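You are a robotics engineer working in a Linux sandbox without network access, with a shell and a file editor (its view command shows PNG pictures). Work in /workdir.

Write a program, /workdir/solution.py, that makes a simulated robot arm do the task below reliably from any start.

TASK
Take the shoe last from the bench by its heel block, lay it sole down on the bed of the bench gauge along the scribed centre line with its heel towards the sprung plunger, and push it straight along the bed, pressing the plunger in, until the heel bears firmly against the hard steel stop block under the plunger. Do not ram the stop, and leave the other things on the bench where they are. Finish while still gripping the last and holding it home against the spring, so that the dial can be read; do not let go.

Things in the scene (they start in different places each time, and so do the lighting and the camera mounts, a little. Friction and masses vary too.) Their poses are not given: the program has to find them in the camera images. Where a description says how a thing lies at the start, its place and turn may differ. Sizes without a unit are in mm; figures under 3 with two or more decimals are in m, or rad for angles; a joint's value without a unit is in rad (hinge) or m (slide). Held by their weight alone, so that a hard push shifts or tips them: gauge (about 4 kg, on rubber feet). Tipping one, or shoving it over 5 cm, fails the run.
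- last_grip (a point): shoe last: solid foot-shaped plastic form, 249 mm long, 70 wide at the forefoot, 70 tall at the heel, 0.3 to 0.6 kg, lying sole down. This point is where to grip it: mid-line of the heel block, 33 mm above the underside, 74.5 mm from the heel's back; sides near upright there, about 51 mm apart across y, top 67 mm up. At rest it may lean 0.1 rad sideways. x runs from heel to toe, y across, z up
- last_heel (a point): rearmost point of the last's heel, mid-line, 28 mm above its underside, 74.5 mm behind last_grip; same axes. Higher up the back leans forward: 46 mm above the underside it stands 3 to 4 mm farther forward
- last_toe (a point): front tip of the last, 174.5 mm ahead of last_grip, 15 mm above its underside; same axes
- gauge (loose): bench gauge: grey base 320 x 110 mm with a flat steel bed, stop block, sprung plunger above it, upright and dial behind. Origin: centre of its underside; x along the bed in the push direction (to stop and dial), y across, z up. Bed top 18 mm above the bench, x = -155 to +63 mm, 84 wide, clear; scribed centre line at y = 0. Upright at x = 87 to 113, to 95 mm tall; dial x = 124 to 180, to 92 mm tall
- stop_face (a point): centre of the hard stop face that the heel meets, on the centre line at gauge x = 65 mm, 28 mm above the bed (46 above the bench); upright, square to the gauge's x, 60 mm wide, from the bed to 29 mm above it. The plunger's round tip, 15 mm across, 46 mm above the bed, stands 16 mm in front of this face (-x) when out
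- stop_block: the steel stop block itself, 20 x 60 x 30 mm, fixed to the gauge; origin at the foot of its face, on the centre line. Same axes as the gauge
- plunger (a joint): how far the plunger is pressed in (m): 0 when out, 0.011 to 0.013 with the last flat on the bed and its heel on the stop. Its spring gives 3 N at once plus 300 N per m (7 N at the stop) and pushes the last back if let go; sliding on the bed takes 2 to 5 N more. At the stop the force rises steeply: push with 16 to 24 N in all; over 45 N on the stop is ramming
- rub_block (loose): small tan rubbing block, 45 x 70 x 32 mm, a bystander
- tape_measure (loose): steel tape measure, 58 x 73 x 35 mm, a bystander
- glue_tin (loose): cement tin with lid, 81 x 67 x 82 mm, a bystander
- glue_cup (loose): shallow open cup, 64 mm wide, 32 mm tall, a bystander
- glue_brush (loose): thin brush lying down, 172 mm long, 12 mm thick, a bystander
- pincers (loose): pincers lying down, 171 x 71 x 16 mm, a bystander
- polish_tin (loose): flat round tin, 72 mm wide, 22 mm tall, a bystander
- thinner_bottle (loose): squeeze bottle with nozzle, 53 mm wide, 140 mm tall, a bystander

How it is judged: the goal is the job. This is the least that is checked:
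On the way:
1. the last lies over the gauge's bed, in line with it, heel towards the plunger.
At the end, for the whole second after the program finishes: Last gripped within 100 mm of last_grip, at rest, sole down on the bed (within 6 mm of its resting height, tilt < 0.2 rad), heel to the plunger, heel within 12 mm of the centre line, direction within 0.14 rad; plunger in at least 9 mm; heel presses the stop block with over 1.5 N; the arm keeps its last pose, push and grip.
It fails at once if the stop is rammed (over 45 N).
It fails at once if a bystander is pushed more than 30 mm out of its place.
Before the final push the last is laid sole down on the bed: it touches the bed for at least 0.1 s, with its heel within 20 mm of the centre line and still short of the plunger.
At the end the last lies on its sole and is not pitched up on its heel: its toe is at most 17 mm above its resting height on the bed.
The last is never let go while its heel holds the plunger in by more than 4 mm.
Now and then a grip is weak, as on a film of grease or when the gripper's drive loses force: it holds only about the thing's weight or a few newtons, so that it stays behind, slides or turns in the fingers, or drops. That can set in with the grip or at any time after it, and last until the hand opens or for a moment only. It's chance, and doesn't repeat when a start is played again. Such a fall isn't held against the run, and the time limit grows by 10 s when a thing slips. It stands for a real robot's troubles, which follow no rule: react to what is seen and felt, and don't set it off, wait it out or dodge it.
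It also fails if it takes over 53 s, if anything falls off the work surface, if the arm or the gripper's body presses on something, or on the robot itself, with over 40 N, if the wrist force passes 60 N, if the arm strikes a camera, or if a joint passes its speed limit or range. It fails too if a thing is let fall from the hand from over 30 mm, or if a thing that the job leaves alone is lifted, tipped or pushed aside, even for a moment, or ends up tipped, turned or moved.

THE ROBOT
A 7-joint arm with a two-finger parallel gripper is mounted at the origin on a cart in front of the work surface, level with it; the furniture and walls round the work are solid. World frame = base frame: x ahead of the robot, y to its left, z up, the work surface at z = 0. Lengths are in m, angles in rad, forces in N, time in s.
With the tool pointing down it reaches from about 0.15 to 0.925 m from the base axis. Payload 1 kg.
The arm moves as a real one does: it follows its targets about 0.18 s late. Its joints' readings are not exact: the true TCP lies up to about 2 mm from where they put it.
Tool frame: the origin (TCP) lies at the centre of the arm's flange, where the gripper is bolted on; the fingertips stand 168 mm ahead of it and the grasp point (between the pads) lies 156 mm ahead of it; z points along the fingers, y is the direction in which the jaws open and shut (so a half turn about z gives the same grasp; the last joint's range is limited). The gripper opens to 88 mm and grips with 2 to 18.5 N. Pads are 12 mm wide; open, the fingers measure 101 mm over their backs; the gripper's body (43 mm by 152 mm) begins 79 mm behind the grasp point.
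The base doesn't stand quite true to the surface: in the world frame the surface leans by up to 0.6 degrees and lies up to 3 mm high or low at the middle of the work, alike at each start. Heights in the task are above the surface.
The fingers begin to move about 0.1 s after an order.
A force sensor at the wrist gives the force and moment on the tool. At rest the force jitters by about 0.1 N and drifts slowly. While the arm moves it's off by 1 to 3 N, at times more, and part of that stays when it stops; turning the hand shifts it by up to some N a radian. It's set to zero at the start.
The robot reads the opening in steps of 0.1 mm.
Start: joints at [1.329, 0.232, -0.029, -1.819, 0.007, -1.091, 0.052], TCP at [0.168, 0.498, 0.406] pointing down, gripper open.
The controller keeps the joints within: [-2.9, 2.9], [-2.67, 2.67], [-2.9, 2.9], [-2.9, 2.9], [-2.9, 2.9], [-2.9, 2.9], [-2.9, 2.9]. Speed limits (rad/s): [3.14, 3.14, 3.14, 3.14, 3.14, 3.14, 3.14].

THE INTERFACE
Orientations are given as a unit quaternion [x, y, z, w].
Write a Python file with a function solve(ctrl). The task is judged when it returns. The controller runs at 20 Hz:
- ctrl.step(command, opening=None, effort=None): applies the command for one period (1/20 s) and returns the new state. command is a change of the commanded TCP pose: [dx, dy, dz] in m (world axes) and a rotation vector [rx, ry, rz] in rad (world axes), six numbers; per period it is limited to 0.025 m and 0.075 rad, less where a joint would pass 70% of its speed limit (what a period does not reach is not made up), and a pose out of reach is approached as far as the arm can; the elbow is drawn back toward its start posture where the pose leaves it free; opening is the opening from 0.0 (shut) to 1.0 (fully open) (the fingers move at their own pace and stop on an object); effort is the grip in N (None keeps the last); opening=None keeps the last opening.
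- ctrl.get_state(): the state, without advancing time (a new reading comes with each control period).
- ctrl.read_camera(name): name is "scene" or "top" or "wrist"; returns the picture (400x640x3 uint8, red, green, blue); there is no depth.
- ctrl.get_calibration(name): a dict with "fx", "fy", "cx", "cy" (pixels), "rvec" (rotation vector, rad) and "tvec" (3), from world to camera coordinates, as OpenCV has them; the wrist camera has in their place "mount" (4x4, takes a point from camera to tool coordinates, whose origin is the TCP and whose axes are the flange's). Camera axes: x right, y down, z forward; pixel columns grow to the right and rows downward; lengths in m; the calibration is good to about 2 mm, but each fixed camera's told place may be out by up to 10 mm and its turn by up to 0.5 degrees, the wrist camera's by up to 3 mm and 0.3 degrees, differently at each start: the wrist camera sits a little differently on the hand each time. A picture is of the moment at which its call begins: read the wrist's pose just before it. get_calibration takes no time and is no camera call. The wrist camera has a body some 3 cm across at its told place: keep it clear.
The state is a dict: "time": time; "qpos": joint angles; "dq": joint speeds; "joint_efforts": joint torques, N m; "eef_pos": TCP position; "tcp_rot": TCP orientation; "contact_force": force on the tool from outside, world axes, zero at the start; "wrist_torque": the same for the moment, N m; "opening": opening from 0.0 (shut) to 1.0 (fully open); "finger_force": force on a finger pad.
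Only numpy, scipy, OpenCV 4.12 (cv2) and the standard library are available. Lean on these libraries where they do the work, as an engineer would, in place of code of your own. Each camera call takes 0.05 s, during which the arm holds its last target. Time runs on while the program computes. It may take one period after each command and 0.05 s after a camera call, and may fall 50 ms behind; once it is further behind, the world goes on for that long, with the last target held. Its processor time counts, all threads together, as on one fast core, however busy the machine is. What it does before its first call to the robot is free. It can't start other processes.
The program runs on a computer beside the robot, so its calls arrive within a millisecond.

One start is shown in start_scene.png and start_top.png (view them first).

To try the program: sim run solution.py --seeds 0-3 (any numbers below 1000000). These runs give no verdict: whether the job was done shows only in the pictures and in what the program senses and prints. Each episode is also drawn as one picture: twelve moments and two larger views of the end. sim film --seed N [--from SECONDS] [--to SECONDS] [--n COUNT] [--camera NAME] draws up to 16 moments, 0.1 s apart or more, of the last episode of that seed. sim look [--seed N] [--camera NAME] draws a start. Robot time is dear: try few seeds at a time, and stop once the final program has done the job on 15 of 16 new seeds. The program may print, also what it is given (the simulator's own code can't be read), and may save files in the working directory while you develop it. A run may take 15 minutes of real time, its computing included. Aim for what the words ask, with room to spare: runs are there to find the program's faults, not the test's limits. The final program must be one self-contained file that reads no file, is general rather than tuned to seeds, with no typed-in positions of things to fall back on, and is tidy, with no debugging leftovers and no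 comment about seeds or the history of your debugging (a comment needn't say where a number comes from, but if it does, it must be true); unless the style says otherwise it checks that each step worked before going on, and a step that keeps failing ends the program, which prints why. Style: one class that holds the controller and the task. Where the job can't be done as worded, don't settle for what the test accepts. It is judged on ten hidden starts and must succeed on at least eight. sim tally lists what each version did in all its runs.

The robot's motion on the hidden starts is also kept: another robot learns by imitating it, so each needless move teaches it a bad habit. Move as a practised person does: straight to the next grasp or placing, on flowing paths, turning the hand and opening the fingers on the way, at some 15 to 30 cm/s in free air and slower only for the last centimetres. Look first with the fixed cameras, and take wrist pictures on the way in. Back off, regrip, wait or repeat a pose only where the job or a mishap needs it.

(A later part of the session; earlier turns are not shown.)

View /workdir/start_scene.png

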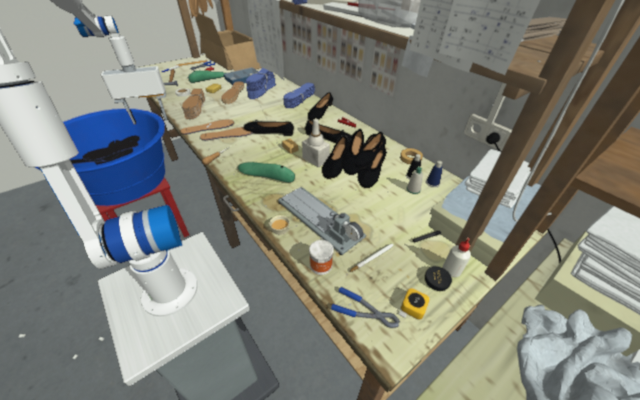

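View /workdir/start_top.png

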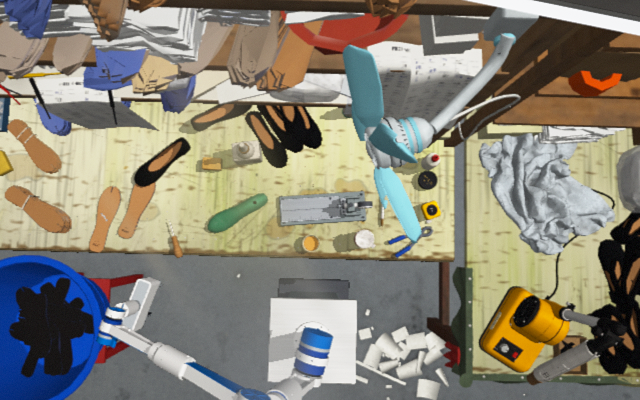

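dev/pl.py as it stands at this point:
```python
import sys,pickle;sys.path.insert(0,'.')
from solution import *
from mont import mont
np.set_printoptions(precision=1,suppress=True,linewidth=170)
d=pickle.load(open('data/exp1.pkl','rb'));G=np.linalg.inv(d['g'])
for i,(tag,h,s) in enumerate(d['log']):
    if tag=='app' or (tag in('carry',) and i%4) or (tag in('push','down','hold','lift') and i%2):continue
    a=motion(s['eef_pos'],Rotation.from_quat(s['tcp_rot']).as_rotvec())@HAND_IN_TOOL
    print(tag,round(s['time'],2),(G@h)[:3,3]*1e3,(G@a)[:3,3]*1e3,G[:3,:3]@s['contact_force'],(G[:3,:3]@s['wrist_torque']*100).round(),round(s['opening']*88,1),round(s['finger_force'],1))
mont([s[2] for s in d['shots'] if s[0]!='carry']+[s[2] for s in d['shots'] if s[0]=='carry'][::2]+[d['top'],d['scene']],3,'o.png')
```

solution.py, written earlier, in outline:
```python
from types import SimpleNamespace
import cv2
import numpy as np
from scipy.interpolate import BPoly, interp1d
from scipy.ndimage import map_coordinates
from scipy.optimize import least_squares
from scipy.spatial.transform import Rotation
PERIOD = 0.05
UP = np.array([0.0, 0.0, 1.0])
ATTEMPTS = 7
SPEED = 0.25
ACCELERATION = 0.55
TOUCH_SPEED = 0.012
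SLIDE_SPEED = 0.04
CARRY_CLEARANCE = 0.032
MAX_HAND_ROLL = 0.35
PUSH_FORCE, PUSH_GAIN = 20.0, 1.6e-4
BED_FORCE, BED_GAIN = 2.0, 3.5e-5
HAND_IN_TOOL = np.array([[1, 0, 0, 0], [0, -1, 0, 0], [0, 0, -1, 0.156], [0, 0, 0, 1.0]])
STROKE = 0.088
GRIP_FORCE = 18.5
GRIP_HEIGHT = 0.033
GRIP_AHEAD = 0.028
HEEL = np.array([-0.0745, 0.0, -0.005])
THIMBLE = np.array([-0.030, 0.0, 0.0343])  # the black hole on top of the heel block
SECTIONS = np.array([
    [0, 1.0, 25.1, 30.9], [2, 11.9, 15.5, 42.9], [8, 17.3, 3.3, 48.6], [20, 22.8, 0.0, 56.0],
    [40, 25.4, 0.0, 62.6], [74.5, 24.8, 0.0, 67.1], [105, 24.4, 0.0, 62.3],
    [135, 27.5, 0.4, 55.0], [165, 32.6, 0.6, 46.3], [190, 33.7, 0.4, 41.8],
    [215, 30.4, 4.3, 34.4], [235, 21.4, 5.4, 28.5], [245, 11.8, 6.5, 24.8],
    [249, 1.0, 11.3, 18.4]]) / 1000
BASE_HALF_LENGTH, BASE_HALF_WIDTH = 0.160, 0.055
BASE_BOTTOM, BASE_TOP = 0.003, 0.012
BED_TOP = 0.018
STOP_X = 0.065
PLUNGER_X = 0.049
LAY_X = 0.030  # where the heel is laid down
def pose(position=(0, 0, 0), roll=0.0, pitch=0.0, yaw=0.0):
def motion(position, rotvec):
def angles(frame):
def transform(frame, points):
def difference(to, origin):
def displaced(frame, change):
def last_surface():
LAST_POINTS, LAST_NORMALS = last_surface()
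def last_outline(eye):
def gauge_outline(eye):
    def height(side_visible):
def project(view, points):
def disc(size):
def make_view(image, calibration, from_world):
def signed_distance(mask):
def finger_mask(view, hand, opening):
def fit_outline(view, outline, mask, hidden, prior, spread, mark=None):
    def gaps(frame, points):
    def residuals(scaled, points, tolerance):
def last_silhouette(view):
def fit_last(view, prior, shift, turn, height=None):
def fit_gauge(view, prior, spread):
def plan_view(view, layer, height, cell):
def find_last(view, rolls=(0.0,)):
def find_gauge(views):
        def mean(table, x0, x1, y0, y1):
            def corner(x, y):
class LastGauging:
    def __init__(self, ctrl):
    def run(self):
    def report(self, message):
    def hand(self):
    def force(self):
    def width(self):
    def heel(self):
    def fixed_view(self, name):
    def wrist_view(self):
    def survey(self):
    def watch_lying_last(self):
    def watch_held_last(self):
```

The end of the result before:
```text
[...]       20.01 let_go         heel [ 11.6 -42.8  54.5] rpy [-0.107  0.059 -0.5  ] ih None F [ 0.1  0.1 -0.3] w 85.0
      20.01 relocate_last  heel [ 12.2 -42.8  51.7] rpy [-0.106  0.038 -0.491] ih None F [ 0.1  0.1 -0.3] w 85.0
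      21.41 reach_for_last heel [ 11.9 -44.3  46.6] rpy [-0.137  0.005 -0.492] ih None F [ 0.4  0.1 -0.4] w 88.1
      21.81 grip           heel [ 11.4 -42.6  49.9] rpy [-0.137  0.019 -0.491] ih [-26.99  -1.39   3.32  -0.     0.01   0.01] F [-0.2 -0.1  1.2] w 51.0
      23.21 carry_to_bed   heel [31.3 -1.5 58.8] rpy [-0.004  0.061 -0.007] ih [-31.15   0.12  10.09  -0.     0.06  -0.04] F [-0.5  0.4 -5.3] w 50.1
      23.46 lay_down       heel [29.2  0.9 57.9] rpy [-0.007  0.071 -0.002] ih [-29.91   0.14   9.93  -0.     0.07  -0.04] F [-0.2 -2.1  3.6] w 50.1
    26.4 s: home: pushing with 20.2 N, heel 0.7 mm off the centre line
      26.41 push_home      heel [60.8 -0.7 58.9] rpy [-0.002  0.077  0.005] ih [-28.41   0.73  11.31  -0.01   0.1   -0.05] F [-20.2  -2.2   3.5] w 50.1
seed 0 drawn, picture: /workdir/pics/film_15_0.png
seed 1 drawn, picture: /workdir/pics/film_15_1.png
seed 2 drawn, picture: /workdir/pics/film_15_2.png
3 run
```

```bash
cd /workdir; cat > dev/pl.py <<'E'
import sys,pickle;sys.path.insert(0,'.')
from solution import *
np.set_printoptions(precision=1,suppress=True,linewidth=200)
d=pickle.load(open('data/run_%s.pkl'%sys.argv[1],'rb'));a,b=map(float,sys.argv[2:4])
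for ph,h,s,L,ih,g,f0 in d['log']:
    if not a<=s['time']<=b:continue
    G=np.linalg.inv(g);t=motion(s['eef_pos'],Rotation.from_quat(s['tcp_rot']).as_rotvec())@HAND_IN_TOOL
    print(ph[:5],'%.2f'%s['time'],(G@h)[:3,3]*1e3,(G@t)[:3,3]*1e3,'F',G[:3,:3]@(s['contact_force']-f0),'T',(G[:3,:3]@s['wrist_torque']*100).round(),round(s['opening']*88,1),round(s['finger_force'],1),'' if ih is None else np.r_[ih[:3,3]*1e3,angles(ih)*100].round())
E
python3 dev/pl.py 66744 4.9 6.1;echo; python3 dev/pl.py 66744 8.1 9.6; echo; python3 dev/pl.py 53830 4.9 6.4; sim film --seed 0 --from 5.1 --to 6.2 --n 12 --camera wrist
```

```text
carry 4.92 [-73.2  -2.   59.5] [-92.   -5.3  72.8] F [ 0.1  1.4 -4.1] T [-3. -9. -0.] 50.9 18.5 [-27.  -2.   4.   0.   4.   1.]
carry 4.97 [-71.5  -1.9  53.7] [-84.9  -4.   70. ] F [ 0.4  1.2 -3.9] T [ -5. -12.   1.] 50.9 18.5 [-27.  -2.   4.   0.   4.   1.]
carry 5.07 [-71.8  -1.9  51.8] [-76.2  -1.6  62.5] F [ 0.7  1.6 -5.4] T [  4. -13.  -0.] 50.9 18.5 [-28.  -2.   4.   0.   3.   1.]
lay_d 5.12 [-71.6  -3.3  51.8] [-73.9  -2.7  59.1] F [ 0.2  0.6 -5. ] T [ -2. -10.  -1.] 50.9 18.5 [-28.  -2.   4.   0.   3.   1.]
lay_d 5.17 [-71.6  -3.3  51.8] [-73.1  -2.9  56.4] F [ 0.8  0.6 -5.2] T [-4. -8.  1.] 50.9 18.5 [-28.  -2.   4.   0.   3.   1.]
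lay_d 5.22 [-71.6  -3.3  51.8] [-72.9  -3.1  54.5] F [ 0.1  1.2 -4.6] T [-4. -5. -1.] 50.9 18.5 [-28.  -2.   4.   0.   3.   1.]
lay_d 5.27 [-71.6  -3.3  51.2] [-72.9  -3.1  53.5] F [-0.  -0.  -4.6] T [-4. -5. -1.] 50.9 18.5 [-28.  -2.   4.   0.   3.   1.]
lay_d 5.32 [-71.6  -3.3  50.6] [-72.9  -3.1  53. ] F [-0.4 -0.1 -4.9] T [-3. -5.  0.] 50.9 18.5 [-28.  -2.   4.   0.   3.   1.]
lay_d 5.37 [-71.6  -3.3  50. ] [-72.8  -2.9  52.5] F [-0.5 -0.2 -4.4] T [-4. -4.  1.] 50.9 18.5 [-28.  -2.   4.   0.   3.   1.]
lay_d 5.42 [-71.6  -3.3  49.4] [-73.   -2.8  52.1] F [-0.9 -1.1 -3.1] T [-17.   3.  11.] 51.0 18.3 [-28.  -2.   4.   0.   3.   1.]
lay_d 5.47 [-71.6  -3.3  48.8] [-73.1  -2.5  51.7] F [-0.2 -0.  -1.9] T [-2. -0. -7.] 51.8 18.3 [-28.  -2.   4.   0.   3.   1.]
lay_d 5.52 [-71.6  -3.3  48.2] [-72.5  -2.2  51.5] F [-0.2 -0.4 -0.6] T [-6.  2.  1.] 52.1 17.7 [-28.  -2.   4.   0.   3.   1.]
lay_d 5.57 [-71.6  -3.3  47.6] [-72.2  -1.8  51.2] F [ 0.  -0.4 -0.6] T [ 2. -1.  3.] 52.3 17.5 [-28.  -2.   4.   0.   3.   1.]
lay_d 5.62 [-71.6  -3.3  47. ] [-72.1  -1.7  50.6] F [-0.4  0.1 -0.5] T [-5. -4.  1.] 52.9 17.3 [-28.  -2.   4.   0.   3.   1.]
lay_d 5.67 [-71.6  -3.3  46.4] [-72.   -2.   49.8] F [-0.   0.2 -0.8] T [ 3. -6.  0.] 53.7 16.9 [-28.  -2.   4.   0.   3.   1.]
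lay_d 5.72 [-71.6  -3.3  45.8] [-71.9  -2.3  48.9] F [ 0.2  0.6 -1.2] T [ 0. -7. -2.] 54.3 16.8 [-28.  -2.   4.   0.   3.   1.]
lay_d 5.77 [-71.6  -3.3  45.2] [-71.9  -2.5  48. ] F [-0.1  0.1 -1.4] T [-0. -0. -4.] 54.6 16.7 [-28.  -2.   4.   0.   3.   1.]
lay_d 5.82 [-71.6  -3.3  44.6] [-72.   -2.6  47.3] F [-0.4  0.6 -0.7] T [-0. -4. -2.] 54.5 16.8 [-28.  -2.   4.   0.   3.   1.]
lay_d 5.87 [-71.6  -3.3  44. ] [-72.   -2.6  46.7] F [ 0.1 -0.4 -0.3] T [12. -1.  1.] 54.2 16.8 [-28.  -2.   4.   0.   3.   1.]
lay_d 5.92 [-71.6  -3.3  43.4] [-72.   -2.5  46.2] F [ 0.  -0.5  0.9] T [ 7.  2. -0.] 53.9 17.0 [-28.  -2.   4.   0.   3.   1.]
lay_d 5.97 [-71.6  -3.3  42.8] [-72.   -2.2  45.9] F [-0.4 -0.1  2.8] T [-6.  4. -0.] 53.8 17.2 [-28.  -2.   4.   0.   3.   1.]

grip 8.12 [-71.8  -6.8  51.7] [-71.8  -6.7  51.6] F [-0.6  0.5  0.3] T [-5.  3.  0.] 58.7 0.0 
grip 8.17 [-71.8  -6.8  51.7] [-71.8  -6.9  51.6] F [ 0.3  1.2 -1.2] T [-1. -9.  4.] 51.0 18.6 
grip 8.22 [-71.8  -6.8  51.7] [-71.8  -6.9  51.6] F [ 0.   0.7 -1.4] T [-7. -4. -2.] 51.0 18.5 
carry 8.32 [-71.8  -6.8  52.4] [-71.9  -7.5  51.3] F [ 0.6 -0.8 -2.3] T [-23.  -9.   1.] 52.6 17.7 [-28.  -2.   4.  -1.   2.   1.]
carry 8.37 [-71.8  -6.8  53.1] [-72.7  -6.8  51.5] F [-0.9  2.3 -3.2] T [16. 20. -2.] 54.7 17.2 [-28.  -2.   4.  -1.   2.   1.]
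carry 8.42 [-71.8  -6.8  54.9] [-72.8  -6.8  51.8] F [-0.   1.8 -3.3] T [ 6. -3. -3.] 53.0 18.1 [-28.  -2.   4.  -1.   2.   1.]
carry 8.52 [-71.8  -6.8  56.1] [-72.1  -8.1  52.6] F [-0.1  0.2 -4.9] T [-15.   7.   2.] 50.3 18.4 [-29.   4.   2.  -2.   2. -19.]
carry 8.57 [-71.7  -6.2  57.1] [-72.   -8.   53.2] F [ 0.  0. -4.] T [-18.   4.  -4.] 50.3 18.5 [-29.   4.   2.  -2.   2. -19.]
carry 8.62 [-71.8  -6.1  59. ] [-71.9  -8.5  53.9] F [ 0.8 -0.1 -5.4] T [-20.   1.  -1.] 50.3 18.4 [-29.   4.   2.  -2.   2. -19.]
carry 8.72 [-72.8  -4.6  61.7] [-72.3  -8.2  56.1] F [ 0.3  0.3 -4.4] T [-12.   2.   0.] 50.3 18.4 [-30.   1.   5.  -1.   5.  -7.]
carry 8.77 [-73.9  -2.9  61.7] [-72.5  -8.3  57.2] F [ 0.2  0.2 -5.2] T [-17.  -1.  -1.] 50.3 18.4 [-30.   1.   5.  -1.   5.  -7.]
carry 8.82 [-74.4  -1.7  59.2] [-72.8  -7.9  58.7] F [-0.1 -1.1 -5.5] T [-22.  -0.  -1.] 50.3 18.4 [-30.   1.   5.  -1.   5.  -7.]
carry 8.92 [-74.4  -1.5  56.2] [-74.   -4.1  60.6] F [ 0.1 -0.6 -4.1] T [-4.  0.  1.] 50.3 18.4 [-30.   1.   7.  -1.   6.  -7.]
carry 8.97 [-74.3  -1.6  54.5] [-74.5  -2.9  60.3] F [ 0.8 -0.7 -4. ] T [-4.  0.  0.] 50.3 18.4 [-30.   1.   7.  -1.   6.  -7.]
carry 9.02 [-74.3  -1.5  52.4] [-74.6  -2.1  59.2] F [ 0.3 -0.9 -4.5] T [-5. -1. -0.] 50.3 18.4 [-30.   1.   7.  -1.   6.  -7.]
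carry 9.12 [-74.3  -1.5  50.8] [-74.4  -1.9  56. ] F [ 0.5 -1.1 -4.7] T [-6. -3.  1.] 50.3 18.4 [-30.   0.   7.  -1.   6.  -6.]
carry 9.17 [-74.2  -1.6  50.1] [-74.2  -2.3  54.5] F [ 0.2 -0.8 -4.9] T [-6. -2.  1.] 50.3 18.4 [-30.   0.   7.  -1.   6.  -6.]
carry 9.22 [-74.2  -1.5  49.5] [-74.2  -2.4  53.2] F [ 0.6 -1.1 -5. ] T [-4. -3.  0.] 50.3 18.4 [-30.   0.   7.  -1.   6.  -6.]
lay_d 9.32 [-74.2  -1.5  48.9] [-74.2  -2.2  51.5] F [ 0.2 -0.9 -0.2] T [-25. -13.   0.] 50.3 18.5 [-29.   1.   6.  -1.   6.  -6.]
lay_d 9.37 [-74.2  -1.5  48.3] [-74.3  -1.5  51.5] F [-0.6 -0.4  0.5] T [-19.   1.  -0.] 50.3 18.5 [-29.   1.   6.  -1.   6.  -6.]
lay_d 9.42 [-74.2  -1.5  47.7] [-74.5  -0.6  51.3] F [-1.3  0.6 -3.1] T [ 1. 18. 12.] 50.5 18.1 [-29.   1.   6.  -1.   6.  -6.]
lay_d 9.47 [-74.2  -1.5  47.1] [-74.5  -0.5  50.7] F [ 0.2 -0.1  1.7] T [-12.  -7.   1.] 51.0 17.6 [-29.   1.   6.  -1.   6.  -6.]
push_ 9.57 [-73.7  -1.4  47.1] [-74.7   0.5  50.5] F [-0.5 -1.5  7.5] T [-40.   3.   0.] 51.1 17.6 [-32.   3.   6.  -2.   4. -13.]

carry 4.92 [-73.7   1.3  51.5] [-81.1   0.6  64.7] F [ 0.   0.9 -6.6] T [  2. -15.  -2.] 50.9 18.5 [-29.   1.   5.   0.   5.  -0.]
carry 4.97 [-74.1   0.8  51.3] [-78.9  -0.3  60.8] F [ 0.1  0.8 -5.7] T [  2. -11.  -1.] 50.9 18.5 [-29.   1.   5.   0.   5.  -0.]
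lay_d 5.03 [-74.1   0.8  51.3] [-77.1  -0.4  57.3] F [-0.1  0.9 -6.3] T [ 1. -8. -2.] 50.9 18.5 [-29.   1.   5.   0.   5.  -0.]
lay_d 5.08 [-74.1   0.8  51.3] [-76.   -0.4  54.8] F [-0.6  0.7 -6.5] T [-0. -8. -1.] 50.9 18.5 [-29.   1.   5.   0.   5.  -0.]
lay_d 5.12 [-74.1   0.8  51.3] [-75.4  -0.2  53.3] F [-0.2  1.1 -6. ] T [-0. -9. -2.] 50.9 18.5 [-29.   1.   5.   0.   5.  -0.]
lay_d 5.17 [-74.1   0.8  50.7] [-75.2   0.2  52.6] F [-0.3 -0.1 -5.9] T [ 1. -6. -1.] 50.9 18.5 [-29.   1.   5.   0.   5.  -0.]
lay_d 5.22 [-74.1   0.8  50.1] [-75.2   0.7  52.2] F [-0.7  0.2 -5.8] T [ 2. -5. -2.] 50.9 18.5 [-29.   1.   5.   0.   5.  -0.]
lay_d 5.28 [-74.1   0.8  49.5] [-75.1   1.1  51.9] F [-0.4  0.2 -5.9] T [ 1. -5. -2.] 50.9 18.5 [-29.   1.   5.   0.   5.  -0.]
lay_d 5.33 [-74.1   0.8  48.9] [-75.1   1.3  51.5] F [-0.5 -0.2 -5.7] T [ 1. -6. -2.] 50.9 18.5 [-29.   1.   5.   0.   5.  -0.]
lay_d 5.38 [-74.1   0.8  48.3] [-75.2   1.4  51.1] F [-0.9 -1.  -3.5] T [-5. 10.  8.] 51.0 18.4 [-29.   1.   5.   0.   5.  -0.]
lay_d 5.42 [-74.1   0.8  47.7] [-75.1   1.7  50.8] F [-0.7 -0.2 -3.9] T [-5.  9.  2.] 51.5 18.1 [-29.   1.   5.   0.   5.  -0.]
lay_d 5.47 [-74.1   0.8  47.1] [-74.9   2.   50.3] F [ 0.5  0.1 -3. ] T [-11. -13.  -5.] 52.6 18.1 [-29.   1.   5.   0.   5.  -0.]
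lay_d 5.53 [-74.1   0.8  46.5] [-74.9   2.2  49.7] F [-0.4  0.8 -2.7] T [-1.  0. -5.] 53.3 17.7 [-29.   1.   5.   0.   5.  -0.]
lay_d 5.58 [-74.1   0.8  45.9] [-74.9   2.4  49.1] F [-0.7  1.1 -3.4] T [-4.  4. -4.] 53.4 17.7 [-29.   1.   5.   0.   5.  -0.]
lay_d 5.62 [-74.1   0.8  45.3] [-75.    2.5  48.5] F [-0.6 -0.5 -3.8] T [17.  6. -4.] 52.9 17.8 [-29.   1.   5.   0.   5.  -0.]
lay_d 5.67 [-74.1   0.8  44.7] [-75.    2.6  47.8] F [-1.2  1.  -3.5] T [ 2. 11. -3.] 52.1 18.0 [-29.   1.   5.   0.   5.  -0.]
lay_d 5.72 [-74.1   0.8  44.1] [-75.1   2.6  47.1] F [-0.9 -0.9 -4. ] T [11. 14. -2.] 51.4 18.2 [-29.   1.   5.   0.   5.  -0.]
lay_d 5.78 [-74.1   0.8  43.5] [-74.7   2.5  46.5] F [-0.6  0.5 -2.7] T [-12.  -3.   6.] 51.0 18.5 [-29.   1.   5.   0.   5.  -0.]
lay_d 5.83 [-74.1   0.8  42.9] [-74.1   2.6  46.2] F [-1.  -0.4  1.2] T [ 3. 15. -2.] 51.0 18.4 [-29.   1.   5.   0.   5.  -0.]
push_ 5.92 [-73.6   0.6  42.9] [-73.5   2.9  45.9] F [-1.3  0.2  2.6] T [-10.  11.  -1.] 51.0 18.5 [-35.   1.   9.   0.   3.   1.]
push_ 5.97 [-72.6   0.5  42.9] [-73.4   2.9  45.7] F [-1.  -0.6  3.4] T [ 4. 11. -0.] 51.0 18.3 [-35.   1.   9.   0.   3.   1.]
push_ 6.03 [-71.1   0.3  43. ] [-73.2   3.   45.5] F [-0.7 -0.9  3.5] T [ 7. 12. -1.] 51.1 18.4 [-35.   1.   9.   0.   3.   1.]
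push_ 6.08 [-69.1   0.   43. ] [-73.1   2.9  45.3] F [-1.   0.1  5.7] T [-8. 13. -1.] 51.0 18.5 [-35.   1.   9.   0.   3.   1.]
push_ 6.17 [-67.1  -0.1  43.1] [-72.7   2.7  45.1] F [-3.5 -0.8  7.9] T [-1. 57. -2.] 51.0 18.3 [-35.   1.  10.   0.   4.   1.]
push_ 6.22 [-65.1  -0.3  43.3] [-72.3   2.5  45.1] F [-4.7  0.   8.3] T [ 1. 69. -1.] 51.0 18.4 [-35.   1.  10.   0.   4.   1.]
push_ 6.28 [-63.1  -0.5  43.6] [-71.4   2.4  45.1] F [-4.1 -0.3  7.3] T [ 7. 64. -1.] 51.0 18.3 [-35.   1.  10.   0.   4.   1.]
push_ 6.33 [-61.1  -0.6  43.7] [-70.2   2.2  45.1] F [-4.1  0.   6.5] T [ 4. 62. -1.] 51.0 18.4 [-35.   1.  10.   0.   4.   1.]
picture: /workdir/pics/part_1_0.png
```

View /workdir/pics/part_1_0.png

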